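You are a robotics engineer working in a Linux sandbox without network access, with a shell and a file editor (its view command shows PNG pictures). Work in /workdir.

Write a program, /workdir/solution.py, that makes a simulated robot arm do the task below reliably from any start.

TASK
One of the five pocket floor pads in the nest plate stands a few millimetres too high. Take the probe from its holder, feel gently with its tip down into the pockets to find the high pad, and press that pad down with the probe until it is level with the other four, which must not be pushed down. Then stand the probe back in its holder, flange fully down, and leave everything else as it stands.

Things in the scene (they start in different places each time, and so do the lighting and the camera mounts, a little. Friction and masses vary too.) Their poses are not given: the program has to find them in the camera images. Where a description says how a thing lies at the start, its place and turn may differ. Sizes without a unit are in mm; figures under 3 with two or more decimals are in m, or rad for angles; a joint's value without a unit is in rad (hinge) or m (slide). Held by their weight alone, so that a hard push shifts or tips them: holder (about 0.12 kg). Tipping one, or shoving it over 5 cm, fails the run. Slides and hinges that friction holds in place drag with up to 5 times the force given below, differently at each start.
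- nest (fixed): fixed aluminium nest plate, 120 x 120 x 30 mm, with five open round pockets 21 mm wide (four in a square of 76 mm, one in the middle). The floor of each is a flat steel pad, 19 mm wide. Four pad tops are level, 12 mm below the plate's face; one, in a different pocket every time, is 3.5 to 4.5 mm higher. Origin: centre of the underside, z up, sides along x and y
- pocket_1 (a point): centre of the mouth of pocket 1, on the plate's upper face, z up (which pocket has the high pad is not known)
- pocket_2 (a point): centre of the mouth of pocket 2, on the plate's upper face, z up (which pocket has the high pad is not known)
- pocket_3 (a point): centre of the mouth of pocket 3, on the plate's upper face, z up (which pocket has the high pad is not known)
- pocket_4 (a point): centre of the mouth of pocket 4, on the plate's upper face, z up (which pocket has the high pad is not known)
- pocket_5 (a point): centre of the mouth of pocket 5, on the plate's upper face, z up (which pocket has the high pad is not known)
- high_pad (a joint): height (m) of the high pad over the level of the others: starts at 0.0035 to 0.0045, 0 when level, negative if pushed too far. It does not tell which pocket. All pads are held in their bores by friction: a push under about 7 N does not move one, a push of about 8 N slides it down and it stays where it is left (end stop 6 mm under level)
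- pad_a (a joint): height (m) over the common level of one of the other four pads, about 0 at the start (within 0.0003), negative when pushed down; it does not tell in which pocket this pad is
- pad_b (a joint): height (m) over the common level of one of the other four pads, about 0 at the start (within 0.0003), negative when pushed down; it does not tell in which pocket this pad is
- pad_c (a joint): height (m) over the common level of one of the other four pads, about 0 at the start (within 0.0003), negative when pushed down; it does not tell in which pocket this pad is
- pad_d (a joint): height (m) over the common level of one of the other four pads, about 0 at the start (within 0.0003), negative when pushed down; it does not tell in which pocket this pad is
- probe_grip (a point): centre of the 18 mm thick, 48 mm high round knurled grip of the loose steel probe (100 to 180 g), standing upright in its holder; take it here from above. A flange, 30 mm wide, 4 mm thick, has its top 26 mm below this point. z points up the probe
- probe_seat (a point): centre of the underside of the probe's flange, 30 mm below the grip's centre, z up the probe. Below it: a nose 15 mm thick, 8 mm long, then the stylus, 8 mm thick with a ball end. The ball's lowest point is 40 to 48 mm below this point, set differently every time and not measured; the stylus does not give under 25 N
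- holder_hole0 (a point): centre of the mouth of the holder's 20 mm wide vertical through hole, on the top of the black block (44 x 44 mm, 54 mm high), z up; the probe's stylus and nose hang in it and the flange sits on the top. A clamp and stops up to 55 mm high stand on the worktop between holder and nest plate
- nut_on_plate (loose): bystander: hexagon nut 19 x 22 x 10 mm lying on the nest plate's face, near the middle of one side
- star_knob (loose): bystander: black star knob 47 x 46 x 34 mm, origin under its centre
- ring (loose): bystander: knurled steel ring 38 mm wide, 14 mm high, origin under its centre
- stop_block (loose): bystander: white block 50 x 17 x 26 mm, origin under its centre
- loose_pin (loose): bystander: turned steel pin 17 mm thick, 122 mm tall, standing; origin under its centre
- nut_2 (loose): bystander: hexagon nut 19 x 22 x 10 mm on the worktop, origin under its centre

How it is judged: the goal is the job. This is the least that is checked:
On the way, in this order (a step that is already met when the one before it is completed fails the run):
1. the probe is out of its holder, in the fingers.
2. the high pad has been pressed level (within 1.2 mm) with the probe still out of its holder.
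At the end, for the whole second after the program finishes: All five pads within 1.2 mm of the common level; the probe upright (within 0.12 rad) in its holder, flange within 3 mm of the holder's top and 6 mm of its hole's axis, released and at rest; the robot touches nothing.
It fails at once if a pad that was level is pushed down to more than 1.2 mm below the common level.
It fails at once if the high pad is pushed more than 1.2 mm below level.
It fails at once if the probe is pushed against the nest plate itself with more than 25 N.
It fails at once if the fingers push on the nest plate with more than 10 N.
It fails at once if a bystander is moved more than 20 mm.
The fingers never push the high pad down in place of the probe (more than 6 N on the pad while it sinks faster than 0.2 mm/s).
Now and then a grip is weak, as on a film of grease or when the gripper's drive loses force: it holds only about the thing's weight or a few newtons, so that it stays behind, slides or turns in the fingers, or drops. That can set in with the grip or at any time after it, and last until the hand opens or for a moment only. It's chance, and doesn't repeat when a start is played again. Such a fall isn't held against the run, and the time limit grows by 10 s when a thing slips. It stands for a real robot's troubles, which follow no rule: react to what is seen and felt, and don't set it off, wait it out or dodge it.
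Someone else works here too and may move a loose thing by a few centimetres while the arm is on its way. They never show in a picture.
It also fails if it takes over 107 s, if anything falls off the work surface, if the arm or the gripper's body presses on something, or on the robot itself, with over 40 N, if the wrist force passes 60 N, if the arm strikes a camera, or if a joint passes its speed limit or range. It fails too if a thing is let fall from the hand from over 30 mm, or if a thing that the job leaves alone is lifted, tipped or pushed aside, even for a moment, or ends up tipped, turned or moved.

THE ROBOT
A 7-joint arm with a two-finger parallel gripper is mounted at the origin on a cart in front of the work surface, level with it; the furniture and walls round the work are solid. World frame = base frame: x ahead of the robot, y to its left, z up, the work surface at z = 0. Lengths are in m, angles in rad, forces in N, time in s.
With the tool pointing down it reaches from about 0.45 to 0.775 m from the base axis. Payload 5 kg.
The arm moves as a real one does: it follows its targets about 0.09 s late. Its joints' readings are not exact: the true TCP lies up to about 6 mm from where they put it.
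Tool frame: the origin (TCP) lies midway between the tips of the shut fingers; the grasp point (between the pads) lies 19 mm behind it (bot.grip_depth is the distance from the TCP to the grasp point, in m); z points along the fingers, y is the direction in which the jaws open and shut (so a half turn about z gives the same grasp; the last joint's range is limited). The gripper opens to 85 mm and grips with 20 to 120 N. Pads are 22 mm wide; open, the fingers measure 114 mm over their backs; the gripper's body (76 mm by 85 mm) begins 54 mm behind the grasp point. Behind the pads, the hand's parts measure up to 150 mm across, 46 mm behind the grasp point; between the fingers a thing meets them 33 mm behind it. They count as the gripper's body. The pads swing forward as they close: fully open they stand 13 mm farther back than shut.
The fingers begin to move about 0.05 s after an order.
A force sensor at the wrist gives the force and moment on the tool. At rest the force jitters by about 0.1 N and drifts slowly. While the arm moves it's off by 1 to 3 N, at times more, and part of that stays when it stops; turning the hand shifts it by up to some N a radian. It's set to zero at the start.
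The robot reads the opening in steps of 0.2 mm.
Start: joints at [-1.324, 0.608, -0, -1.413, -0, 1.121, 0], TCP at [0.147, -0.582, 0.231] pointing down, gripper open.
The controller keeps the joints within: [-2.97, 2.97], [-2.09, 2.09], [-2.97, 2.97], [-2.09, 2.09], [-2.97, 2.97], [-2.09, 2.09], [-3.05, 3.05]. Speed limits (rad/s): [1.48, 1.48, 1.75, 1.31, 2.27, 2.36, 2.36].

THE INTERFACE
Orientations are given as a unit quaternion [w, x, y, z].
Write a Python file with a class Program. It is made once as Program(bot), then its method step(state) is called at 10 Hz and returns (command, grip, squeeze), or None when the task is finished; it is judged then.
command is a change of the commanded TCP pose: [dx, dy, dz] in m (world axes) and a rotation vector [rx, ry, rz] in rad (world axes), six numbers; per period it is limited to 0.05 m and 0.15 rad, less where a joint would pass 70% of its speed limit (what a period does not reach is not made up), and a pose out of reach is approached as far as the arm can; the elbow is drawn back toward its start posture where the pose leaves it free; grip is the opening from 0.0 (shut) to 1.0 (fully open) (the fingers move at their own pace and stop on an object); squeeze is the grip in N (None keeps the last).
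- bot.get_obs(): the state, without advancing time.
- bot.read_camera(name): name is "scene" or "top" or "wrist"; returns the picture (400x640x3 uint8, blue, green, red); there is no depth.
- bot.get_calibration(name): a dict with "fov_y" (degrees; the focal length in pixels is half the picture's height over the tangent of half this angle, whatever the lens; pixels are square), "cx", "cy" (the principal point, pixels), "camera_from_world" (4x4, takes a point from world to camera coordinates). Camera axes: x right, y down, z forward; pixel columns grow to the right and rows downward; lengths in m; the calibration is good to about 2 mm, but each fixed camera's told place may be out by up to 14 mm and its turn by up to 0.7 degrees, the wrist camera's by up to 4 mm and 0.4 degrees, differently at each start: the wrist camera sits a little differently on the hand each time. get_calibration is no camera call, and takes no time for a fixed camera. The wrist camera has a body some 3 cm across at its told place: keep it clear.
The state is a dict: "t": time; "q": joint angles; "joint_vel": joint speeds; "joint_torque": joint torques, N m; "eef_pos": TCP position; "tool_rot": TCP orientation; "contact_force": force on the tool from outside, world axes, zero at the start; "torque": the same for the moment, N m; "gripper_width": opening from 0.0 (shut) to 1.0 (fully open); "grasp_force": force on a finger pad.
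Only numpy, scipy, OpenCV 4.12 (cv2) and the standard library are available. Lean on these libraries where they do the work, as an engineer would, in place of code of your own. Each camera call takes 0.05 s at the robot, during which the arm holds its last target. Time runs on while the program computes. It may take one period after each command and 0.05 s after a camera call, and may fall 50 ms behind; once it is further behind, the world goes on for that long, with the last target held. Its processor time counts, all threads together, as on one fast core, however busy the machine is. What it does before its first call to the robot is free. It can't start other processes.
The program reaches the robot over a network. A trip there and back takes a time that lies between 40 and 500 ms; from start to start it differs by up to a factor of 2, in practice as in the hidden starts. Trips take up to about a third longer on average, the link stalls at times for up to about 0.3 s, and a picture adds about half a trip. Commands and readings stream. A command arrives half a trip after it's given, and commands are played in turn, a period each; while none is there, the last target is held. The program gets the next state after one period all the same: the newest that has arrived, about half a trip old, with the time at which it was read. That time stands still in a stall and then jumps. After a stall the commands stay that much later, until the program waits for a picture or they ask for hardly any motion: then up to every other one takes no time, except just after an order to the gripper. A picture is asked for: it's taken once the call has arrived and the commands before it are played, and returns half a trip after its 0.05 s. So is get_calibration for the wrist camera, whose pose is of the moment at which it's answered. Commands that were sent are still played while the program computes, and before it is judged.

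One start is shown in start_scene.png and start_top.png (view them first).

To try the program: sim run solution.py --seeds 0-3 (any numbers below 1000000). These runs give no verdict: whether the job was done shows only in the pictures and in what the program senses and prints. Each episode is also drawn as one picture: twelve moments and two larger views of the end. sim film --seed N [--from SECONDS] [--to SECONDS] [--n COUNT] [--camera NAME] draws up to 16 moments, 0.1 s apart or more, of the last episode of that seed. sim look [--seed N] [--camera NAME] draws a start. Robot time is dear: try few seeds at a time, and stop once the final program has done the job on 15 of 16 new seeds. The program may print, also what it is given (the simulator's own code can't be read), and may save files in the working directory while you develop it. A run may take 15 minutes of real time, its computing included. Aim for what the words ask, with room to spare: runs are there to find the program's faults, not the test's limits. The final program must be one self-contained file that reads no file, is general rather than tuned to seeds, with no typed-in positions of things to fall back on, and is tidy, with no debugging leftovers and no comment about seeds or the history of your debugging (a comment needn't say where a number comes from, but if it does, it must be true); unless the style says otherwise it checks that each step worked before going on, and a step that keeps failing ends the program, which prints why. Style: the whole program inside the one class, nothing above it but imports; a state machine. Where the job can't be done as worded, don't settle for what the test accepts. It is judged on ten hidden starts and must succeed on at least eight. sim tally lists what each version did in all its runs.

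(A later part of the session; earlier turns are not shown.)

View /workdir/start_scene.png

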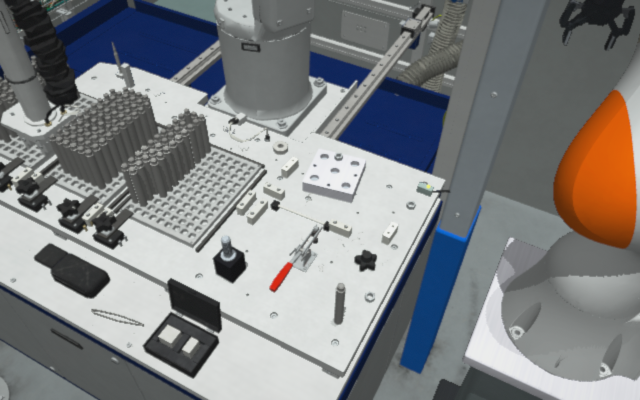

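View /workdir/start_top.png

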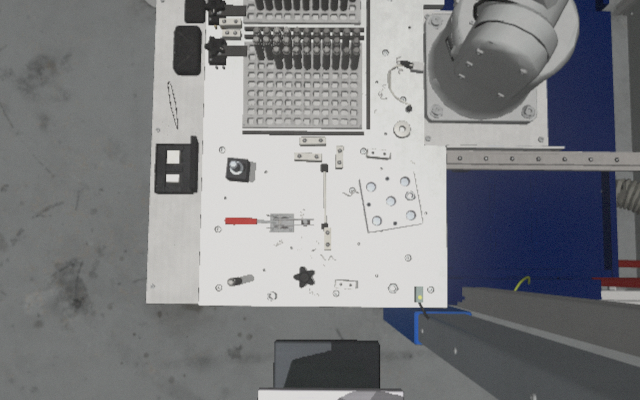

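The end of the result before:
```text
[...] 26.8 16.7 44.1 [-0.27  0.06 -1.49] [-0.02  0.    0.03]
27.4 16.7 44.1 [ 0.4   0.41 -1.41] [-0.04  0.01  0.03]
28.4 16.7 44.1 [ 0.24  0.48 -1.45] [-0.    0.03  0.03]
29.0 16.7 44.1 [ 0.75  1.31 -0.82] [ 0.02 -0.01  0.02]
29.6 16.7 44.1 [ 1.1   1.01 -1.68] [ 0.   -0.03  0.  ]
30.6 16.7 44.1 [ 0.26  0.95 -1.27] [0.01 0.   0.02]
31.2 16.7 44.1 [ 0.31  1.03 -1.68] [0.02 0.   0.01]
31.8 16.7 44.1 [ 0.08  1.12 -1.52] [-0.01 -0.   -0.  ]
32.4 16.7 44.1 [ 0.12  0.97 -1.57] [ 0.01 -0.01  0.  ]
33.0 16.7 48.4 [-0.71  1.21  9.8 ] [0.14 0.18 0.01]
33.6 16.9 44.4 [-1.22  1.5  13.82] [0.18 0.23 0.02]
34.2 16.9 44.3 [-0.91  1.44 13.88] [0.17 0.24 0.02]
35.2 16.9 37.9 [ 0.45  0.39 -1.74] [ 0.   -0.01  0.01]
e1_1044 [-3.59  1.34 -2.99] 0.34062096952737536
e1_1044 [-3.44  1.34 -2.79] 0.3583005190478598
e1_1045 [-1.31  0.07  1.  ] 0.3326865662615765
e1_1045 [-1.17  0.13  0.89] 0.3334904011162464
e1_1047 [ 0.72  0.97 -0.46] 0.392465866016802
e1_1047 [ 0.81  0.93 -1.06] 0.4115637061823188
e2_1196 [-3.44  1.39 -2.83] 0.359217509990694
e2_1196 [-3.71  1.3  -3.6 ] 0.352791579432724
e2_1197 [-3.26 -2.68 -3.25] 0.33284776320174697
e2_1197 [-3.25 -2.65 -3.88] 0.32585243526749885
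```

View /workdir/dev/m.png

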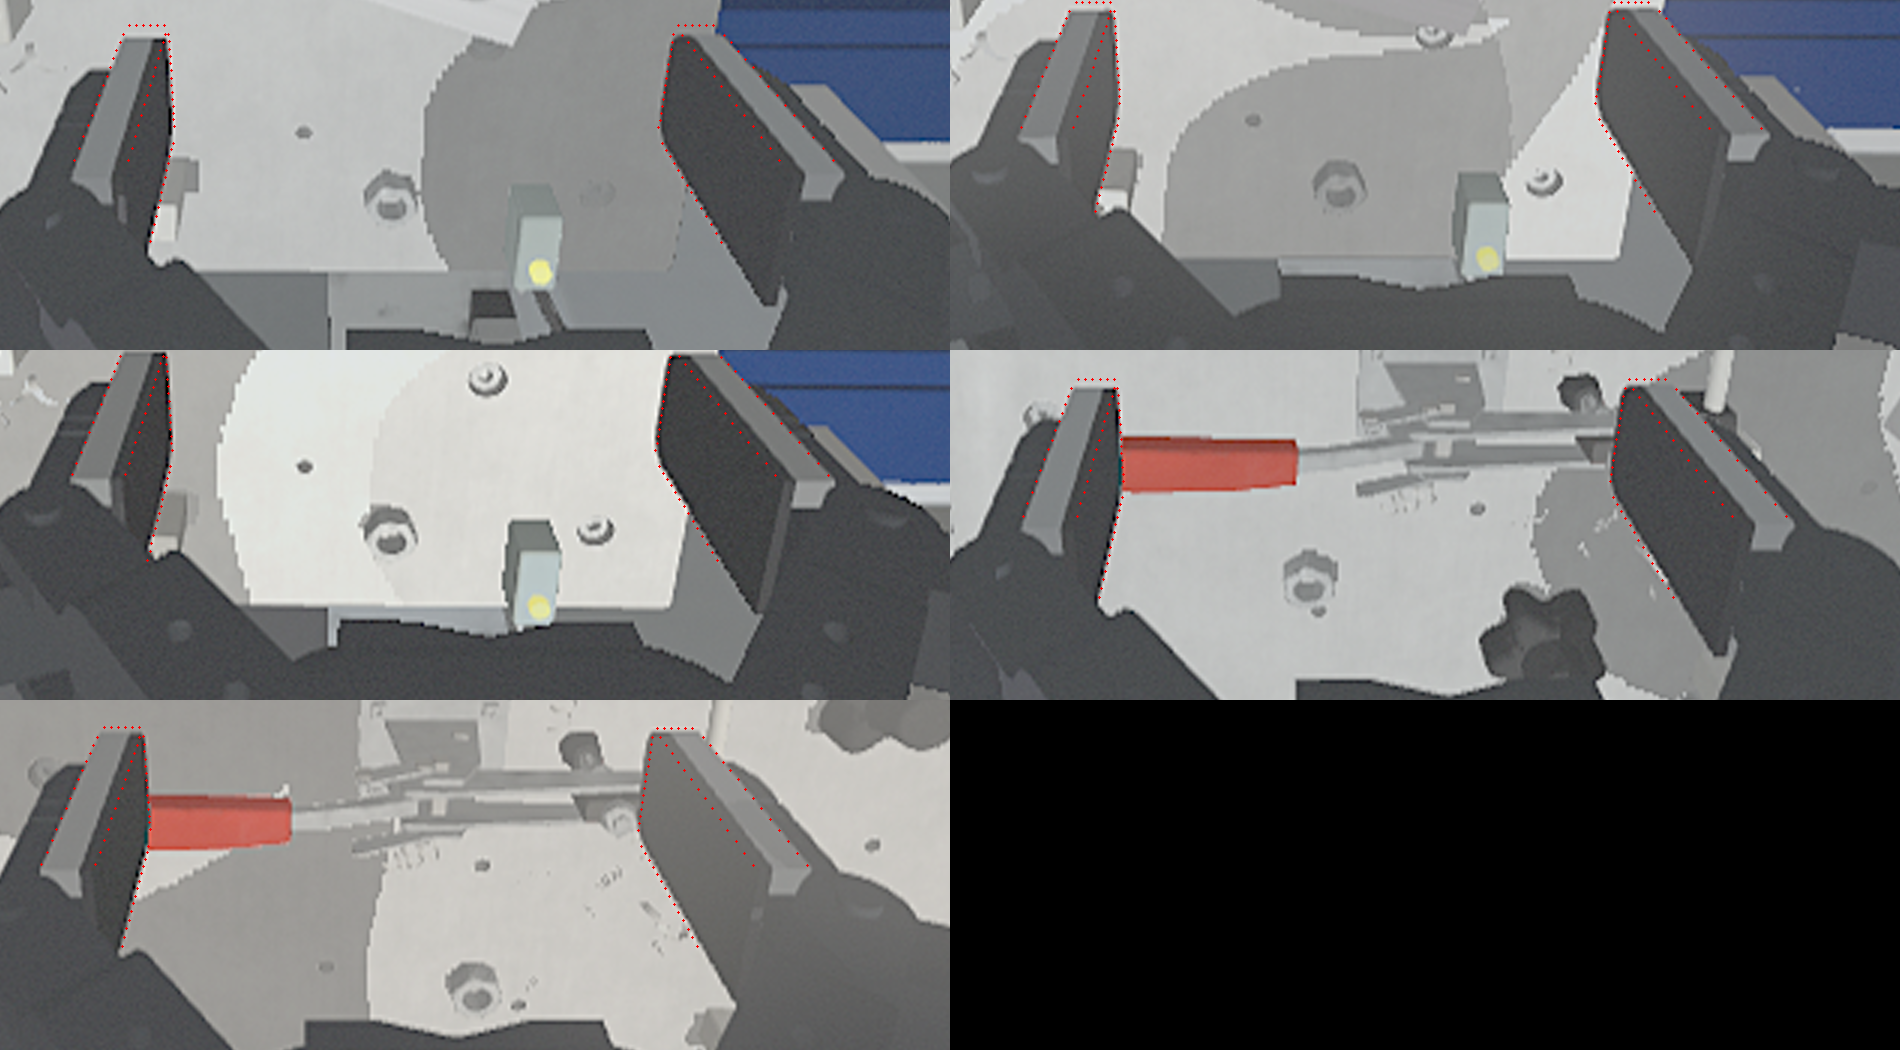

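```bash
cd /workdir; cat > dev/t3.py <<'E'
import sys;sys.path.insert(0,'dev')
from vis import *
import pickle,glob,time
from scipy.spatial.transform import Rotation as R
V=Vis();np.set_printoptions(precision=2,suppress=True)
def toolview(p):
    v=V.mk(p[1],p[2]);T=np.eye(4);T[:3,:3]=R.from_quat(p[3]['tool_rot'],scalar_first=True).as_matrix();T[:3,3]=p[3]['eef_pos'];v['P']=v['P']@T;return v
def pads(d):
    P=[];T=[];h,zt,yo=d[3:] if len(d)>3 else (.011,-.0135,.0075)
    def seg(a,b,n=14):
        a=np.array(a);b=np.array(b);P.append(a+np.linspace(.08,.92,n)[:,None]*(b-a));T.append(np.tile((b-a)/np.linalg.norm(b-a),(n,1)))
    for y in (-.0425,.0425):
        o=y+np.sign(y)*yo
        seg((-h,y,zt),(h,y,zt));seg((-h,y,zt),(-h,y,-.04))
        seg((h,y,zt),(h,o,zt),10);seg((h,o,zt),(h,o,-.03),8)
    return np.vstack(P)+d[:3],np.vstack(T)
out=[]
for f in ('e1_1044','e1_1045','e1_1047','e2_1196','e2_1197'):
    log,pics=pickle.load(open('dev/%s.pk'%f,'rb'))
    for p in pics[2:4]:
        v=toolview(p);x,q=V.fit(v,pads,[0,0,0],[.002,.002,.002],(4,2,.8));x2,q2=V.fit(v,pads,[*x,.011,-.0135,.0075],[.0005]*6,(1.5,.8,.8));print(f,x*1e3,q,x2*1e3,q2)
    im=cv2.resize(np.uint8(255*(p[1]/255)**.5),None,fx=3,fy=3,interpolation=cv2.INTER_CUBIC)
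    for u in V.project(v,pads(x)[0])*3+1: cv2.circle(im,tuple(np.rint(u).astype(int)),1,(0,0,255),-1)
    out.append(im[750:1100,650:1600])
    if f[1]=='2':
        row=[]
        for p in (pics[7],pics[10]):
            v=toolview(p);im=cv2.resize(np.uint8(255*(p[1]/255)**.5),None,fx=6,fy=6,interpolation=cv2.INTER_CUBIC)
            for z,r in ((0,.015),(.004,.015),(-.05,.009),(.045,.004)):
                for u in V.project(v,V.circle((0,x[1],z+x[2]),r)[0])*6+2.5: cv2.circle(im,tuple(np.rint(u).astype(int)),1,(0,0,255),-1)
            row.append(im[1260:2110,1900:2375])
        out[-1]=np.vstack([out[-1],np.hstack(row)])
cv2.imwrite('dev/m.png',np.vstack([np.hstack(out[1:3]),np.hstack(out[3:5])]))
E
python3 dev/t3.py
```

View /workdir/dev/m.png

```text
e1_1044 [-4.71  1.19 -3.2 ] 0.41394666969492416 [ -4.23   1.27  -2.89   9.71 -13.21   7.74] 0.4756034490247275
e1_1044 [-4.42  1.27 -3.41] 0.4251200999456312 [ -4.2    1.28  -2.83   9.7  -13.27   7.92] 0.5002668287597742
e1_1045 [-1.98 -0.    1.29] 0.43801459511671637 [ -1.59   0.03   1.7    9.92 -13.49   7.69] 0.4794059655936588
e1_1045 [-1.84  0.02  1.11] 0.43135693862717395 [ -1.34   0.05   2.48   9.83 -14.27   7.8 ] 0.5066915918828508
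e1_1047 [ 0.15  0.93 -0.39] 0.48472477658369906 [  0.6    0.94   0.08  10.02 -13.27   7.64] 0.5515382863465618
e1_1047 [ 0.18  0.91 -0.49] 0.4966186520138315 [  0.59   0.94   0.17  10.03 -13.34   7.72] 0.5777241221665684
e2_1196 [-4.59  1.23 -3.14] 0.4237131349548524 [ -4.2    1.3   -3.08   9.66 -12.95   7.78] 0.5059602977356421
e2_1196 [-4.65  1.17 -3.16] 0.42828583831895606 [ -3.96   1.29  -3.23   9.92 -13.12   7.65] 0.49861251886594776
e2_1197 [-3.83 -2.73 -2.82] 0.3932606814951768 [ -3.53  -2.69  -3.99   9.83 -11.51   7.66] 0.4690968294483023
e2_1197 [-3.76 -2.72 -3.54] 0.3846639720947262 [ -3.44  -2.69  -3.12   9.99 -12.81   7.55] 0.4545186382697162
```

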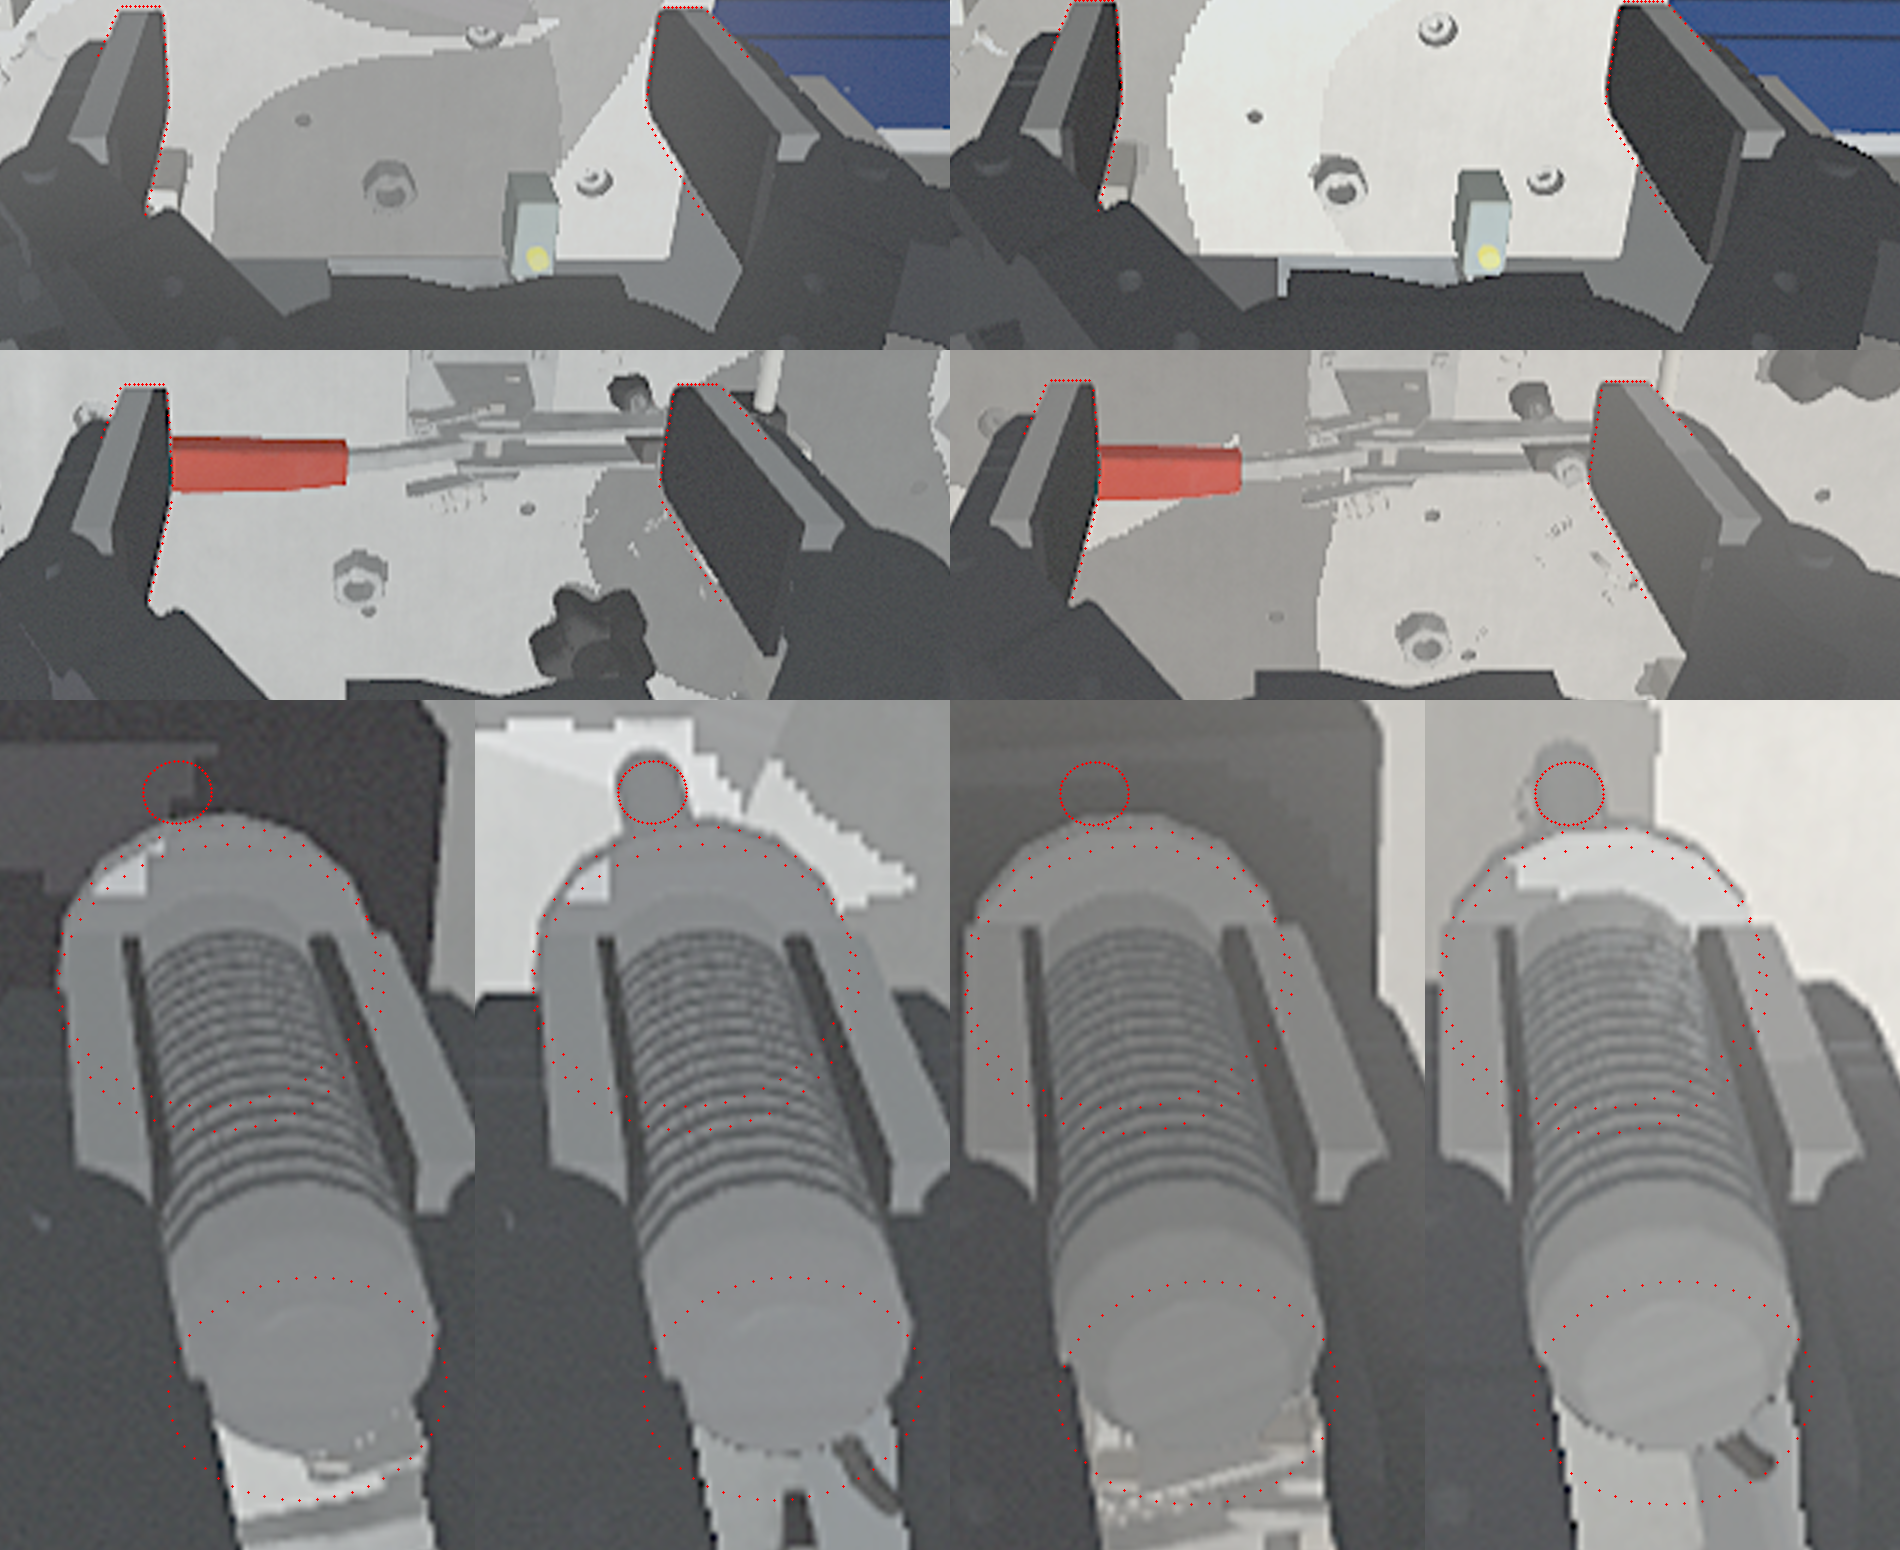

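```bash
cd /workdir; cat > solution.py <<'E'
import cv2
import numpy as np
from scipy.ndimage import gaussian_filter1d, map_coordinates
from scipy.optimize import minimize
from scipy.spatial.transform import Rotation


class Program:
    """Finds the high pad of the nest plate by touch and presses it level.

    A state machine: every state_* method is a generator that yields once per
    control period and returns the name of the next state (None to finish).
    The hand points straight down with the camera on its far side (+x), and all
    heights are TCP heights as the joints tell them. Units: m, rad, N, s.
    """

    # Parts
    FACE_Z = 0.030
    POCKET_R = 0.0105
    POCKET_DEPTH = 0.012
    POCKETS = 0.038 * np.array([[0, 0], [1, 1], [1, -1], [-1, -1], [-1, 1]])
    HOLDER_Z = 0.054
    HOLDER_HALF = 0.022
    FLANGE_Z = 0.058
    FLANGE_R = 0.015
    GRIP_R = 0.009
    NOSE_LENGTH = 0.008
    STYLUS_RANGE = (0.040, 0.048)

    # Robot
    PERIOD = 0.1
    FULL_OPENING = 0.085
    SQUEEZE = 100.0
    TOOL_STIFFNESS = 25e3       # N/m, from the joint readings to the probe's tip
    TOTAL_STIFFNESS = 20e3      # N/m, from the commanded pose to the probe's tip

    # Working values
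    BENCH = ((0.38, -0.34), (0.44, 0.68))   # corner and size of the area searched
    TRAVEL_Z = 0.140
    HOP_HEIGHT = 0.017          # of the tip over the face, to clear the nut
    TOUCH_FORCE = 1.8
    BUMP_FORCE = 12.0
    PRESS_LIMIT = 50.0
    LEVEL_TOLERANCE = 0.00035
    SLIP_TOLERANCE = 0.0006
    MAX_TRIES = 4

    class Trouble(Exception):
        """A step went wrong: Trouble(reason, state that deals with it)."""

    def __init__(self, bot):
        self.bot = bot
        self.state = None
        self.target = None              # commanded TCP position
        self.yaw = None                 # commanded direction of the tool's x axis
        self.opening = self.FULL_OPENING
        self.action = self.state_survey()
        self.troubles = {}
        self.given_up = False

        self.mount = None               # camera from tool
        self.holder = None              # x, y
        self.nest = None                # x, y
        self.nest_yaw = None            # known once the wrist camera has seen the nest
        self.nut = None                 # x, y
        self.seat_z = None              # fingertips on the flange of the seated probe
        self.face_z = None              # probe's tip on the plate's face
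        self.holding = False
        self.knurl = None               # the grip's look just after it was taken
        self.slide = 0.0                # how far it has slid out of the fingers since
        self.unfelt = list(range(len(self.POCKETS)))
        self.high = None                # index of the pocket with the high pad
        self.pad_z = None               # probe's tip on the high pad
        self.pressed = False
        self.levelled = False

    # ---------------------------------------------------------------- machine

    def step(self, state):
        self.state = state
        if self.target is None:
            self.adopt_pose()
        position, yaw = self.target.copy(), self.yaw
        if self.holding and self.width() < self.GRIP_R:
            self.holding = False
            self.enter(self.handle("the probe has left the fingers", "lost_probe"))
        while self.action is not None:
            try:
                next(self.action)
            except StopIteration as finished:
                self.enter(finished.value)
            except self.Trouble as trouble:
                self.enter(self.handle(*trouble.args))
            else:
                command = np.r_[self.target - position, 0.0, 0.0, self.yaw - yaw]
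                return command, self.opening / self.FULL_OPENING, self.SQUEEZE
        return None

    def enter(self, name):
        self.action = getattr(self, "state_" + name)() if name else None

    def handle(self, reason, remedy):
        """Picks the state after a trouble; one that keeps coming ends the job."""
        self.report(reason)
        self.troubles[reason] = self.troubles.get(reason, 0) + 1
        if remedy and self.troubles[reason] < self.MAX_TRIES:
            return remedy
        self.report("giving up: " + reason)
        tidy_up = self.holding and not self.given_up
        self.given_up = True
        return "carry_back" if tidy_up else None

    def report(self, text):
        print(f"{self.state['t']:5.1f} s: {text}")

    # ----------------------------------------------------------------- states

    def state_survey(self):
        """Finds the holder and the nest roughly, from above."""
        yield
        view = self.top_view()
        self.holder = self.spot_holder(view)
        score, self.nest, _ = self.search_nest(view, *self.BENCH)
        if self.holder is None or score < 0.6:
            raise self.Trouble("holder or nest not seen from above", "survey")
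        return "swing_in"

    def state_swing_in(self):
        """Folds the arm to pass the cell's corner post, and unfolds it over the bench."""
        x, y, z = self.target
        azimuth = np.arctan2(y, x)
        goal = self.viewpoint(self.holder, self.tool_from_camera()[:2, 3])
        legs = np.array([(np.hypot(x, y), azimuth, z, self.yaw),
                         (0.18, azimuth, 0.48, 0.0),
                         (0.18, 0.1, 0.48, 0.0),
                         (np.hypot(*goal), np.arctan2(goal[1], goal[0]), self.TRAVEL_Z, 0.0)])
        for start, end, duration in zip(legs, legs[1:], (2.4, 1.5, 3.0)):
            for share in self.ease(duration):
                radius, azimuth, z, self.yaw = start + share * (end - start)
                self.target = np.array([radius * np.cos(azimuth), radius * np.sin(azimuth), z])
                if np.linalg.norm(self.state["contact_force"]) > self.BUMP_FORCE:
                    raise self.Trouble("the way to the bench is blocked", None)
                yield
        yield from self.settle()
        return "calibrate"

    def state_calibrate(self):
        """Corrects the wrist camera's place by where it sees the open fingers."""
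        view = yield from self.wrist_view()
        shift, score = self.fit(self.in_tool_frame(view), self.finger_edges,
                                np.zeros(3), [0.002] * 3, (4.0, 2.0, 0.8))
        if score < 0.15 or np.abs(shift).max() > 0.008:
            yield from self.move(self.target + [0.02, 0.0, 0.0])
            raise self.Trouble("fingers not found in the wrist picture", "calibrate")
        self.mount[:3, 3] += self.mount[:3, :3] @ shift
        return "approach_probe"

    def state_approach_probe(self):
        """Locates the probe and lowers the open fingers around its grip."""
        self.opening = 0.050
        yield from self.rise(self.TRAVEL_Z)
        view = yield from self.look_at_holder()
        probe = self.find_flange(view)
        if probe is None:
            raise self.Trouble("no probe standing in the holder", "lost_probe")
        yield from self.move([*probe, self.TRAVEL_Z])
        yield from self.confirm_holder("approach_probe")
        yield from self.move([*probe, self.FLANGE_Z + 0.009], 0.10, "approach_probe")
        return "grip_probe"

    def state_grip_probe(self):
        """Grips with the fingertips on the flange, so that it takes the pressing load."""
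        self.opening = 0.024
        yield from self.wait(5)
        touch = yield from self.feel(self.FLANGE_Z - 0.009, 0.004, 0.0011)
        if touch is None:
            raise self.Trouble("flange not felt under the fingertips", "approach_probe")
        self.seat_z = touch
        self.target[2] = touch + 0.0003
        yield from self.wait(2)
        self.opening = 0.0
        yield from self.wait(7)
        if not 0.013 < self.width() < 0.021:
            raise self.Trouble("the fingers did not close on the grip", "approach_probe")
        if self.state["grasp_force"] < 0.7 * self.SQUEEZE:
            self.opening = 0.034
            self.target[2] = touch + 0.002
            yield from self.wait(4)
            raise self.Trouble("the grip is weak", "grip_probe")
        self.holding = True
        self.slide = 0.0
        self.face_z = None
        self.knurl = self.knurl_profile((yield from self.wrist_view()))
        return "lift_probe"

    def state_lift_probe(self):
        yield from self.move([*self.target[:2], self.TRAVEL_Z], 0.10)
        yield from self.check_probe("insert_probe")
        return "find_nest"

    def state_find_nest(self):
        """Locates the pockets, and the nut between them, with the wrist camera."""
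        if self.nest_yaw is None:
            yield from self.move([*self.viewpoint(self.nest + [0.03, 0.0]), self.TRAVEL_Z])
            view = yield from self.check_probe()
            score, centre, yaw = self.search_nest(view, self.nest - 0.1, (0.2, 0.2))
            if score < 0.6:
                raise self.Trouble("nest not found in the wrist picture", "find_nest")
            pose, _ = self.fit(view, self.pocket_edges, [*centre, self.FACE_Z, yaw],
                               [0.001, 0.001, 0.002, 0.02])
            self.nest, self.nest_yaw = pose[:2], pose[3]
            self.nut = self.find_nut(view, pose[2])
        return "search_pockets" if self.high is None else "gauge_pad"

    def state_search_pockets(self):
        """Feels into one pocket after another, to a depth that only the high pad reaches."""
        if not self.unfelt:
            self.unfelt = list(range(len(self.POCKETS)))
            self.face_z = None
            raise self.Trouble("no high pad felt in any pocket", "search_pockets")
        if self.face_z is None:
            yield from self.touch_face(0)
        touch = yield from self.touch_pad(self.unfelt[0], 0.0062, self.POCKET_DEPTH - 0.002)
        if touch is None:
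            self.unfelt.pop(0)
            return "search_pockets"
        self.high, self.pad_z = self.unfelt[0], touch
        return "gauge_pad"

    def state_gauge_pad(self):
        """Measures the pad against the face right beside its pocket."""
        regripped = self.face_z is None
        if regripped or self.high != 0:
            yield from self.touch_face(self.high)
        if regripped:
            self.pad_z = yield from self.touch_pad(self.high, 0.0065, self.POCKET_DEPTH + 0.001)
        if self.pad_z is None or not (self.pressed or 0.0025 < self.excess() < 0.0055):
            self.high = self.face_z = None
            raise self.Trouble("the pad's height is not as expected", "search_pockets")
        self.report(f"pad in pocket {self.high} stands {1000 * self.excess():.2f} mm high")
        return "press_pad"

    def state_press_pad(self):
        """Presses, unloads and measures again until the pad is level."""
        level = self.face_z - self.POCKET_DEPTH
        bottom = None
        for _ in range(self.MAX_TRIES):
            if self.excess() < self.LEVEL_TOLERANCE:
                break
            yield from self.hover(self.pockets()[self.high], self.pad_z + 0.0007)
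            self.pressed = True
            bottom = yield from self.press(level, None if bottom is None else bottom - self.excess())
            yield from self.move([*self.target[:2], level + self.excess_bound(bottom, level)], 0.02)
            self.pad_z = yield from self.feel(level - 0.0008, 0.001, 0.00035)
            if self.pad_z is None:
                raise self.Trouble("the pad is not felt after pressing", None)
            yield from self.move([*self.target[:2], self.pad_z + 0.0007], 0.02)
            yield from self.check_probe()
            self.report(f"pad now stands {1000 * self.excess():.2f} mm high")
        if abs(self.excess()) > 2 * self.LEVEL_TOLERANCE:
            raise self.Trouble("the pad does not come level", None)
        self.levelled = True
        return "carry_back"

    def state_carry_back(self):
        """Brings the probe over the holder, wherever that stands now."""
        yield from self.rise(self.TRAVEL_Z + self.slide)
        yield from self.look_at_holder()
        yield from self.move([*self.holder, self.target[2]])
        yield from self.confirm_holder("carry_back")
        return "insert_probe"

    def state_insert_probe(self):
        """Lowers the probe until its flange is felt to sit on the holder."""
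        self.measure_slide((yield from self.wrist_view()))
        entry = self.seat_z + self.slide + self.NOSE_LENGTH + 0.002
        yield from self.move([*self.target[:2], min(entry, self.target[2])], 0.08, "carry_back")
        touch = yield from self.feel(self.seat_z - 0.004, 0.005, 0.0014, 3.0)
        if touch is not None:
            self.target[2] = touch
            self.measure_slide((yield from self.wrist_view()))
        if touch is None or touch > self.seat_z + self.slide + self.NOSE_LENGTH / 2:
            raise self.Trouble("the probe does not seat in the holder", "carry_back")
        return "release_probe"

    def state_release_probe(self):
        self.holding = False
        self.opening = 0.040
        yield from self.wait(5)
        if self.width() < 0.030:
            raise self.Trouble("the fingers do not open", "release_probe")
        if self.levelled or self.given_up:
            return "inspect"
        yield from self.move([*self.target[:2], self.seat_z + 0.002], 0.03)
        return "grip_probe"

    def state_inspect(self):
        """Withdraws and checks that the probe stands in its holder."""
        yield from self.rise(self.TRAVEL_Z)
        view = yield from self.look_at_holder()
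        if self.find_flange(view) is None:
            raise self.Trouble("no probe standing in the holder", "lost_probe")
        self.report("probe is back in its holder" + (", pad is level" if self.levelled else ""))
        return None

    def state_lost_probe(self):
        """Looks whether the probe has stayed in, or fallen back into, its holder."""
        self.opening = 0.050
        yield from self.wait(4)
        yield from self.rise(self.TRAVEL_Z)
        view = yield from self.look_at_holder()
        if self.find_flange(view) is None:
            raise self.Trouble("the probe is neither in the hand nor in its holder", None)
        return "inspect" if self.levelled else "approach_probe"

    # ----------------------------------------------------------------- motion

    def width(self):
        return self.state["gripper_width"] * self.FULL_OPENING

    def tool_pose(self, state):
        pose = np.eye(4)
        pose[:3, :3] = Rotation.from_quat(np.roll(state["tool_rot"], -1)).as_matrix()
        pose[:3, 3] = state["eef_pos"]
        return pose

    def adopt_pose(self):
        pose = self.tool_pose(self.state)
        self.target = pose[:3, 3].copy()
        self.yaw = np.arctan2(pose[1, 0], pose[0, 0])

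    def ease(self, duration):
        steps = max(1, int(np.ceil(duration / self.PERIOD)))
        return (1 - np.cos(np.pi * np.arange(1, steps + 1) / steps)) / 2

    def wait(self, periods):
        for _ in range(periods):
            yield

    def settle(self):
        """Waits for the arm to arrive; makes up what the controller has left out."""
        goal = self.target.copy()
        for _ in range(15):
            yield
            if np.linalg.norm(self.state["eef_pos"] - goal) < 0.0002:
                return
        if np.abs(self.state["joint_vel"]).max() < 0.02:
            self.adopt_pose()
            self.yaw = 0.0
            yield from self.move(goal)

    def move(self, goal, speed=0.25, remedy=None):
        """Moves in a straight line; with a remedy given, it backs off from a bump."""
        start, way = self.target.copy(), np.asarray(goal) - self.target
        length = np.linalg.norm(way)
        if length < 1e-5:
            return
        rest = self.state["contact_force"]
        for share in self.ease(max(np.pi / 2 * length / speed, np.pi * np.sqrt(length / 1.2))):
            if remedy and np.linalg.norm(self.state["contact_force"] - rest) > self.BUMP_FORCE:
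                self.target = self.state["eef_pos"] + [0.0, 0.0, 0.003]
                yield from self.wait(3)
                raise self.Trouble("bumped into something", remedy)
            self.target = start + share * way
            yield

    def rise(self, z):
        yield from self.move([*self.target[:2], max(z, self.target[2])], 0.12)

    def tare(self):
        """Lets the arm come to rest and returns the vertical force that it reads there."""
        yield from self.settle()
        readings = []
        for _ in range(2):
            yield
            readings.append(self.state["contact_force"][2])
        return np.mean(readings)

    def feel(self, floor, speed, lead, threshold=TOUCH_FORCE):
        """Creeps down to a contact and returns its height, or None at the floor.

        The command never runs more than `lead` ahead of the last reading, which
        bounds the contact force however late the readings are.
        """
        zero = yield from self.tare()
        for _ in range(int(4 * abs(self.target[2] - floor) / (speed * self.PERIOD)) + 20):
            z, force = self.state["eef_pos"][2], self.state["contact_force"][2] - zero
            if force > threshold:
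                touch = z + force / self.TOOL_STIFFNESS
                self.target[2] = touch + 0.0002
                yield
                return touch
            if z < floor + 0.0001:
                break
            self.target[2] = min(self.target[2],
                                 max(self.target[2] - speed * self.PERIOD, z - lead, floor))
            yield
        return None

    # ------------------------------------------------------- work at the nest

    def pockets(self):
        return self.turned(self.POCKETS, self.nest_yaw) + self.nest

    def excess(self):
        return self.pad_z - (self.face_z - self.POCKET_DEPTH)

    def excess_bound(self, bottom, level):
        return min(self.excess(), 0.0012) + 0.0003

    def hover(self, xy, z):
        """Takes the tip over the nut to xy and, if the probe has not slid, down to z."""
        if np.linalg.norm(self.target[:2] - xy) > 0.001:
            clear = (self.face_z or self.face_range()[1]) + self.HOP_HEIGHT
            yield from self.rise(clear)
            yield from self.move([*xy, clear])
            yield from self.check_probe()
        yield from self.move([*xy, z], 0.05, "carry_back")

    def face_range(self):
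        return self.seat_z + self.FACE_Z - self.HOLDER_Z + np.array(self.STYLUS_RANGE)

    def touch_face(self, pocket):
        """Finds the height of the face on a spot beside a pocket, away from the nut."""
        ways = self.POCKETS[1:] if pocket == 0 else np.outer([-1, 1], self.POCKETS[pocket])
        ways = ways / np.linalg.norm(ways[0])
        spots = self.pockets()[pocket] + 0.019 * self.turned(ways, self.nest_yaw)
        spot = max(spots, key=lambda s: min(np.linalg.norm(s - self.nut), 0.022))
        if self.face_z is None:
            low, high = self.face_range() + [-0.003, 0.0025]
        else:
            low, high = self.face_z - 0.002, self.face_z + 0.0015
        yield from self.hover(spot, high)
        touch = yield from self.feel(low, 0.003, 0.0008)
        if touch is None:
            self.face_z = self.nest_yaw = None
            yield from self.rise(self.TRAVEL_Z)
            raise self.Trouble("the plate's face is not felt", "find_nest")
        self.face_z = touch

    def touch_pad(self, pocket, from_depth, to_depth):
        yield from self.hover(self.pockets()[pocket], self.face_z - from_depth)
        return (yield from self.feel(self.face_z - to_depth, 0.0016, 0.00045))

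    def press(self, level, bottom):
        """Pushes down to `bottom`, or else past `level` by the arm's give under the load."""
        zero = yield from self.tare()
        peak = 0.0
        held = 0
        while held < 4:
            force = self.state["contact_force"][2] - zero
            peak = max(peak, force)
            if force > self.PRESS_LIMIT:
                raise self.Trouble("the pad does not give way", None)
            goal = level - 0.8 * force / self.TOTAL_STIFFNESS if bottom is None else bottom
            descent = np.clip(self.target[2] - goal, 0.0, 0.0015 * self.PERIOD)
            held = held + 1 if descent < 2e-5 else 0
            self.target[2] -= descent
            yield
        self.report(f"pressed with up to {peak:.0f} N")
        return self.target[2]

    # ---------------------------------------------------------------- cameras

    def make_view(self, picture, calibration, camera_from_world):
        focal = picture.shape[0] / 2 / np.tan(np.radians(calibration["fov_y"]) / 2)
        lens = np.array([[focal, 0, calibration["cx"]], [0, focal, calibration["cy"]], [0, 0, 1]])
        grey = cv2.cvtColor(picture, cv2.COLOR_BGR2GRAY).astype(np.float32)
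        return {"log": np.log(grey + 20), "matrix": lens @ camera_from_world[:3],
                "eye": np.linalg.inv(camera_from_world)[:3, 3]}

    def top_view(self):
        calibration = self.bot.get_calibration("top")
        return self.make_view(self.bot.read_camera("top"), calibration,
                              np.array(calibration["camera_from_world"]))

    def tool_from_camera(self):
        """The wrist camera's pose on the hand; the first call needs the arm at rest."""
        if self.mount is None:
            self.wrist = self.bot.get_calibration("wrist")
            self.mount = np.array(self.wrist["camera_from_world"]) @ self.tool_pose(self.state)
        return np.linalg.inv(self.mount)

    def wrist_view(self):
        yield from self.wait(2)
        picture = self.bot.read_camera("wrist")
        tool = self.tool_pose(self.bot.get_obs())
        return dict(self.make_view(picture, self.wrist, self.mount @ np.linalg.inv(tool)), tool=tool)

    def in_tool_frame(self, view):
        return dict(view, matrix=view["matrix"] @ view["tool"])

    def viewpoint(self, xy, offset=None):
        """Where the TCP is when the wrist camera is straight above xy."""
        x, y = self.tool_from_camera()[:2, 3]
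        return xy - [x, -y]

    def look_at_holder(self):
        """Locates the holder from straight above and returns that view."""
        for _ in range(self.MAX_TRIES):
            yield from self.move([*self.viewpoint(self.holder), self.target[2]])
            view = yield from self.wrist_view()
            score, seen = self.find_holder(view)
            if score > 0.6:
                off_centre = np.linalg.norm(seen - self.holder)
                self.holder = seen
                if off_centre < 0.020:
                    return view
        raise self.Trouble("holder not found in the wrist picture", None)

    def confirm_holder(self, remedy):
        """Checks, just before going down, that nobody has moved the holder."""
        score, seen = self.find_holder((yield from self.wrist_view()))
        if score < 0.4 or np.linalg.norm(seen - self.holder) > 0.006:
            if score >= 0.4:
                self.holder = seen
            raise self.Trouble("the holder is not where it was", remedy)

    def check_probe(self, remedy="carry_back"):
        """Checks that the probe sits in the fingers as it was gripped; returns the view."""
        view = yield from self.wrist_view()
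        if self.measure_slide(view) > self.SLIP_TOLERANCE:
            raise self.Trouble("the probe has slipped in the fingers", remedy)
        return view

    # ----------------------------------------------------------------- vision

    @staticmethod
    def turned(points, yaw):
        return points @ np.array([[np.cos(yaw), np.sin(yaw)], [-np.sin(yaw), np.cos(yaw)]])

    @staticmethod
    def project(view, points):
        pixels = points @ view["matrix"][:, :3].T + view["matrix"][:, 3]
        return pixels[..., :2] / pixels[..., 2:]

    @staticmethod
    def plan(view, corner, size, z):
        """The picture laid out on the plane at height z, one pixel per millimetre."""
        to_world = np.array([[0.001, 0, corner[0]], [0, 0.001, corner[1]], [0, 0, z], [0, 0, 1]])
        return cv2.warpPerspective(view["log"], view["matrix"] @ to_world,
                                   tuple(round(1000 * s) for s in size),
                                   flags=cv2.INTER_LINEAR | cv2.WARP_INVERSE_MAP,
                                   borderMode=cv2.BORDER_REPLICATE)

    @staticmethod
    def gradient(image, blur):
        image = cv2.GaussianBlur(image, (0, 0), blur)
        return (cv2.Sobel(image, cv2.CV_32F, 1, 0, scale=1 / 8),
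                cv2.Sobel(image, cv2.CV_32F, 0, 1, scale=1 / 8))

    @staticmethod
    def circle(centre, radius):
        """Points on a level circle, and its direction at each."""
        angle = np.linspace(0, 2 * np.pi, 32, endpoint=False)
        cos, sin = np.cos(angle), np.sin(angle)
        return centre + radius * np.c_[cos, sin, 0 * angle], np.c_[-sin, cos, 0 * angle]

    @staticmethod
    def lines(starts, ends, count=12):
        """Points along straight edges, and the edge's direction at each."""
        starts, ways = np.asarray(starts), np.asarray(ends) - starts
        points = starts[:, None] + np.linspace(0.08, 0.92, count)[:, None] * ways[:, None]
        directions = ways / np.linalg.norm(ways, axis=1, keepdims=True)
        return points.reshape(-1, 3), np.repeat(directions, count, axis=0)

    def ring_map(self, plan, radius):
        """How well a circle fits around each pixel (1 at best), whatever its contrast."""
        gx, gy = self.gradient(plan, 0.8)
        power = gx * gx + gy * gy + 0.008 ** 2
        reach = int(1000 * radius) + 4
        y, x = np.mgrid[-reach:reach + 1, -reach:reach + 1]
        ring = np.exp(-0.5 * (np.hypot(x, y) - 1000 * radius) ** 2)
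        ring /= ring.sum()
        angle = 2 * np.arctan2(y, x)
        return (cv2.filter2D((gx * gx - gy * gy) / power, -1, ring * np.cos(angle))
                + cv2.filter2D(2 * gx * gy / power, -1, ring * np.sin(angle)))

    def fit(self, view, model, guess, steps, blurs=(1.5, 0.7)):
        """Adjusts a model's parameters until its edges lie on those in the picture."""
        best, steps = np.array(guess, float), np.array(steps)

        def cost(change):
            points, directions = model(best + change * steps)
            pixels = self.project(view, points)
            along = self.project(view, points + 1e-4 * directions) - pixels
            tx, ty = (along / np.linalg.norm(along, axis=1, keepdims=True)).T
            gx, gy = (map_coordinates(g, pixels.T[::-1], order=1) for g in gradient)
            return np.mean(0.5 * np.sqrt(np.abs(gx * tx + gy * ty)) - np.sqrt(np.abs(gx * ty - gy * tx)))

        simplex = np.vstack([np.zeros(len(best)), np.eye(len(best))])
        for blur in blurs:
            gradient = self.gradient(view["log"], blur)
            result = minimize(cost, simplex[0], method="Nelder-Mead",
                              options={"initial_simplex": simplex, "xatol": 0.03, "fatol": 1e-4})
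            best = best + result.x * steps
        return best, -result.fun

    def finger_edges(self, shift):
        """The outline of the fully open fingertips, in the tool frame."""
        half, tip = 0.0099, -0.0132
        starts, ends = [], []
        for inner, outer in ((0.0425, 0.0502), (-0.0425, -0.0502)):
            outline = [(-half, inner, -0.040), (-half, inner, tip), (half, inner, tip),
                       (half, outer, tip), (half, outer, -0.030)]
            starts += outline[:-1]
            ends += outline[1:]
        points, directions = self.lines(starts, ends)
        return points + shift, directions

    def pocket_edges(self, pose):
        rims = [self.circle([*xy, pose[2]], self.POCKET_R)
                for xy in self.turned(self.POCKETS, pose[3]) + pose[:2]]
        return tuple(np.vstack(part) for part in zip(*rims))

    def search_nest(self, view, corner, size):
        """Score, centre and yaw of the best match of the five pocket mouths."""
        rings = self.ring_map(self.plan(view, corner, size, self.FACE_Z), self.POCKET_R)
        rings = np.sqrt(np.maximum(rings, 0))
        margin, (rows, columns) = 55, rings.shape
        matches = []
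        for yaw in np.radians(np.arange(-45, 45, 1.5)):
            offsets = np.rint(1000 * self.turned(self.POCKETS, yaw)).astype(int)
            total = sum(rings[margin + y:rows - margin + y, margin + x:columns - margin + x]
                        for x, y in offsets)
            _, score, _, at = cv2.minMaxLoc(total)
            matches.append((score / len(offsets), corner + (np.array(at) + margin) / 1000, yaw))
        return max(matches, key=lambda match: match[0])

    def find_nut(self, view, face_z):
        """The roundest thing of the nut's size on the plate that is not a pocket."""
        corner = self.nest - 0.065
        rings = self.ring_map(self.plan(view, corner, (0.13, 0.13), face_z + 0.010), 0.010)
        for pocket in self.pockets():
            cv2.circle(rings, np.rint(1000 * (pocket - corner)).astype(int), 12, 0, -1)
        return corner + np.array(cv2.minMaxLoc(rings)[3]) / 1000

    def spot_holder(self, view):
        """The dark patch of the holder's size with the bright probe in its middle."""
        plan = self.plan(view, *self.BENCH, self.HOLDER_Z)
        dark = np.clip((np.median(plan) - plan - 0.5) / 0.4, 0, 1)
        radius = np.hypot(*np.mgrid[-45:46, -45:46])
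        block, middle, around = (zone / zone.sum() for zone in (
            (radius > 17) & (radius < 22), radius < 13, (radius > 36) & (radius < 45)))
        _, score, _, at = cv2.minMaxLoc(cv2.filter2D(dark, -1, block - 0.5 * middle - around))
        return self.BENCH[0] + np.array(at) / 1000 if score > 0.4 else None

    def holder_edges(self, eye, pose, top):
        """The block's silhouette from the eye, drawn anticlockwise on the plane of its top."""
        square = self.HOLDER_HALF * np.array([[1, 1], [-1, 1], [-1, -1], [1, -1]])
        upper = self.turned(square, pose[2]) + pose[:2]
        lower = eye[:2] + (upper - eye[:2]) * (eye[2] - top) / (eye[2] - top + self.HOLDER_Z)
        corners = np.vstack([upper, lower])
        hull = corners[cv2.convexHull(corners.astype(np.float32), returnPoints=False).ravel()]
        hull = np.c_[hull, np.full(len(hull), top)]
        ends = np.roll(hull, -1, axis=0)
        long = np.linalg.norm(ends - hull, axis=1) > self.HOLDER_HALF
        return self.lines(hull[long], ends[long], 20)

    def find_holder(self, view):
        """Score and centre of the best match of the holder's dark outline near its last place."""
        top = self.HOLDER_Z + (0.0 if self.seat_z is None else self.seat_z - self.FLANGE_Z)
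        corner, reach = self.holder - 0.1, 55
        gx, gy = self.gradient(self.plan(view, corner, (0.2, 0.2), top), 1.5)
        size = np.sqrt(gx * gx + gy * gy + 0.02 ** 2)
        matches = []
        for yaw in np.radians(np.arange(-45, 45, 5)):
            points, directions = self.holder_edges(view["eye"], np.r_[self.holder, yaw], top)
            x, y = np.rint(1000 * (points[:, :2] - self.holder)).astype(int).T + reach
            normals = np.zeros((2, 2 * reach + 1, 2 * reach + 1), np.float32)
            normals[:, y, x] = np.array([directions[:, 1], -directions[:, 0]]) / len(points)
            match = cv2.filter2D(gx / size, -1, normals[0]) + cv2.filter2D(gy / size, -1, normals[1])
            _, score, _, at = cv2.minMaxLoc(match[30:-30, 30:-30])
            matches.append((score, np.r_[corner + (np.array(at) + 30) / 1000, yaw]))
        score, pose = max(matches, key=lambda match: match[0])
        pose, _ = self.fit(view, lambda p: self.holder_edges(view["eye"], p, top), pose,
                           [0.001, 0.001, 0.03])
        return score, pose[:2]

    def find_flange(self, view):
        """Centre of the probe's flange on the holder, or None if it is not there."""
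        corner = self.holder - 0.03
        rings = self.ring_map(self.plan(view, corner, (0.06, 0.06), self.FLANGE_Z), self.FLANGE_R)
        _, score, _, at = cv2.minMaxLoc(rings[25:36, 25:36])
        if score < 0.6:
            return None
        guess = [*(corner + (np.array(at) + 25) / 1000), self.FLANGE_Z]
        return self.fit(view, lambda p: self.circle(p, self.FLANGE_R), guess, [0.001, 0.001, 0.003])[0][:2]

    def knurl_profile(self, view):
        """The fine detail along the held grip's near side, every 0.1 mm from its top down."""
        eye = self.tool_from_camera()[:2, 3]
        angle, z = np.meshgrid(np.arctan2(eye[1], eye[0]) + np.linspace(-0.7, 0.7, 15),
                               np.arange(-0.048, -0.001, 0.0001))
        points = np.stack([self.GRIP_R * np.cos(angle), self.GRIP_R * np.sin(angle), z], axis=-1)
        pixels = self.project(self.in_tool_frame(view), points)
        profile = map_coordinates(view["log"], [pixels[..., 1], pixels[..., 0]], order=1).mean(axis=1)
        return profile - gaussian_filter1d(profile, 20)

    def measure_slide(self, view):
        """Updates and returns how far the probe has slid down since it was gripped."""
        now = self.knurl_profile(view)
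        shifts = np.arange(0, 340)
        scores = [np.corrcoef(now[shift:], self.knurl[:len(now) - shift])[0, 1] for shift in shifts]
        self.slide = 0.0001 * shifts[np.argmax(scores)]
        self.slide_score = max(scores)
        return self.slide
E
cat > dev/wrap.py <<'E'

_Base=Program
import pickle,os
class Program(_Base):
    def __init__(s,bot):
        s.L=[];s.pics=[];s.fn='/workdir/dev/runs/r_%d.pk'%os.getpid();print(s.fn);s.ph='survey'
        class B:
            grip_depth=bot.grip_depth
            get_obs=staticmethod(bot.get_obs);get_calibration=staticmethod(bot.get_calibration)
            def read_camera(_,n):
                im=bot.read_camera(n);s.pics.append((n,im,bot.get_calibration(n) if n!='wrist' else None,bot.get_obs(),s.ph,None if s.mount is None else s.mount.copy()));return im
        super().__init__(B());s.out=[];s.gf=None
    def P(s,t): s.out.append(t)
    def enter(s,n):
        s.ph=n;s.P('\n%.1f>%s'%(s.state['t'],n));super().enter(n)
    def report(s,t): s.P('[%s]'%t)
    def step(s,st):
        try: r=super().step(st)
        except Exception:
            import traceback;s.P(traceback.format_exc());r=None
        s.L.append((st,s.target.copy(),s.ph))
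        if s.holding:
            if s.gf is not None and abs(st['grasp_force']-s.gf)>25: s.P('GF%.0f@%.1f'%(st['grasp_force'],st['t']));s.gf=st['grasp_force']
            if s.gf is None: s.gf=st['grasp_force']
        else: s.gf=None
        if r is None or len(s.out)>0 and s.out[-1].startswith('\n'):
            print(' '.join(s.out).replace('\n','| '));s.out=[]
        if r is None: pickle.dump((s.L,s.pics,getattr(s,'wrist',None)),open(s.fn,'wb'))
        return r
    def feel(s,*a,**k):
        n=len(s.L);r=yield from super().feel(*a,**k);s.P('feel=%s'%(None if r is None else round(r*1e3,2)));return r
    def measure_slide(s,v):
        r=super().measure_slide(v);s.P('sl%.1f/%.2f'%(r*1e3,s.slide_score));return r
    def find_holder(s,v):
        r=super().find_holder(v);s.P('H%.2f%s'%(r[0],(r[1]*1e3).round(1)));return r
    def find_flange(s,v):
        r=super().find_flange(v);s.P('F%s'%(None if r is None else (r*1e3).round(1)));return r
    def search_nest(s,*a):
        r=super().search_nest(*a);s.P('N%.2f'%r[0]);return r
    def find_nut(s,*a):
        r=super().find_nut(*a);s.P('nest%s nut%s'%((s.nest*1e3).round(),(s.turned(r-s.nest,-s.nest_yaw)*1e3).round()));return r
    def fit(s,v,m,*a):
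        r=super().fit(v,m,*a)
        if m==s.finger_edges: s.P('cam%s/%.2f'%((r[0]*1e3).round(1),r[1]))
        return r
E
mkdir -p dev/runs; cat > dev/go.sh <<'E'
cd /workdir; cat solution.py dev/wrap.py > dev/logged.py; sim run dev/logged.py --seeds $1
E
sh dev/go.sh 0-3
```

```text
seed 0: stopped at 107.01 s: out of time (107.01 s, 0.91 s of it while the program computed)
  peaks (forces smoothed over 0.04 s; joint_speed as a share of its limit): {'wrist_N': 7.68, 'joint_speed': 0.7}
  printed:
    /workdir/dev/runs/r_1345.pk
    N0.90 | 0.0>swing_in
    | 8.9>calibrate
    cam[-4.2  1.3 -2.9]/0.45 | 9.1>approach_probe
    H0.99[599.3 157.5] F[599.5 157.7] H0.90[598.3 157.9] | 12.7>grip_probe
    feel=None [flange not felt under the fingertips] | 34.9>approach_probe
    H1.00[598.8 158.1] F[599.5 158. ] H0.90[598.1 158.1] | 40.1>grip_probe
    feel=None [flange not felt under the fingertips] | 62.9>approach_probe
    H1.00[599. 158.] F[599.4 158.1] H0.87[598.3 158. ] | 68.0>grip_probe
    feel=None [flange not felt under the fingertips] | 90.8>approach_probe
    H1.00[599.1 158.1] F[599.4 158. ] H0.86[598.  158.1] | 96.0>grip_probe
seed 1: stopped at 107.01 s: out of time (107.01 s, 1.02 s of it while the program computed)
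  peaks (forces smoothed over 0.04 s; joint_speed as a share of its limit): {'wrist_N': 2.2, 'joint_speed': 0.7}
  printed:
    /workdir/dev/runs/r_1352.pk
    N0.90 | 0.0>swing_in
    | 8.9>calibrate
    cam[-3.5 -2.7 -2.5]/0.44 | 9.1>approach_probe
    H0.99[602.4 139. ] H0.99[602.3 139.3] F[602.5 139.6] H0.89[601.3 139.6] | 13.8>grip_probe
    feel=None [flange not felt under the fingertips] | 36.3>approach_probe
    H0.99[602.2 139.7] F[601.7 137.2] H0.89[601.3 139.7] | 41.4>grip_probe
    feel=None [flange not felt under the fingertips] | 63.9>approach_probe
    H0.99[600.6 137.1] F[600.1 134.6] H0.89[599.8 137.3] | 69.1>grip_probe
    feel=None [flange not felt under the fingertips] | 91.6>approach_probe
    H0.99[599.3 134.5] F[598.7 132.1] H0.88[598.4 134.6] | 96.7>grip_probe
seed 2: stopped at 107.01 s: out of time (107.01 s, 0.94 s of it while the program computed)
  peaks (forces smoothed over 0.04 s; joint_speed as a share of its limit): {'wrist_N': 6.11, 'joint_speed': 0.7}
  printed:
    /workdir/dev/runs/r_1348.pk
    N0.93 | 0.0>swing_in
    | 9.0>calibrate
    cam[-5.   0.6 -1.8]/0.54 | 9.2>approach_probe
    H0.99[652.7 202. ] F[652.8 202. ] H0.87[651.8 202.6] | 13.0>grip_probe
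    feel=None [flange not felt under the fingertips] | 35.8>approach_probe
    H0.99[652.6 202.2] F[652.8 202.3] H0.87[651.8 202.6] | 41.1>grip_probe
    feel=None [flange not felt under the fingertips] | 63.9>approach_probe
    H0.99[652.6 202.3] F[652.8 202.3] H0.87[651.8 202.6] | 69.1>grip_probe
    feel=None [flange not felt under the fingertips] | 91.9>approach_probe
    H0.99[652.7 202.3] F[652.8 202.3] H0.87[651.8 202.6] | 97.2>grip_probe
seed 3: stopped at 107.01 s: out of time (107.01 s, 0.92 s of it while the program computed)
  peaks (forces smoothed over 0.04 s; joint_speed as a share of its limit): {'wrist_N': 6.53, 'joint_speed': 0.7}
  printed:
    /workdir/dev/runs/r_1350.pk
    N0.84 | 0.0>swing_in
    | 9.0>calibrate
    cam[-1.7  0.2 -3.7]/0.52 | 9.2>approach_probe
    H0.98[651.5 171. ] F[652.2 171.4] H0.93[650.6 171.3] | 13.2>grip_probe
    feel=None [flange not felt under the fingertips] | 35.4>approach_probe
    H0.97[651.4 171.2] F[652.1 171.5] H0.93[650.6 171.4] | 40.7>grip_probe
    feel=None [flange not felt under the fingertips] | 63.5>approach_probe
    H0.97[651.3 171.3] F[652.4 171.5] H0.90[650.5 171.3] | 68.8>grip_probe
    feel=None [flange not felt under the fingertips] | 91.7>approach_probe
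    H0.97[651.4 171.3] F[651.9 171.3] H0.90[650.6 171.3] | 97.0>grip_probe
seed 0 drawn, picture: /workdir/pics/film_15_0.png
seed 1 drawn, picture: /workdir/pics/film_15_1.png
seed 2 drawn, picture: /workdir/pics/film_15_2.png
seed 3 drawn, picture: /workdir/pics/film_15_3.png
4 run
```

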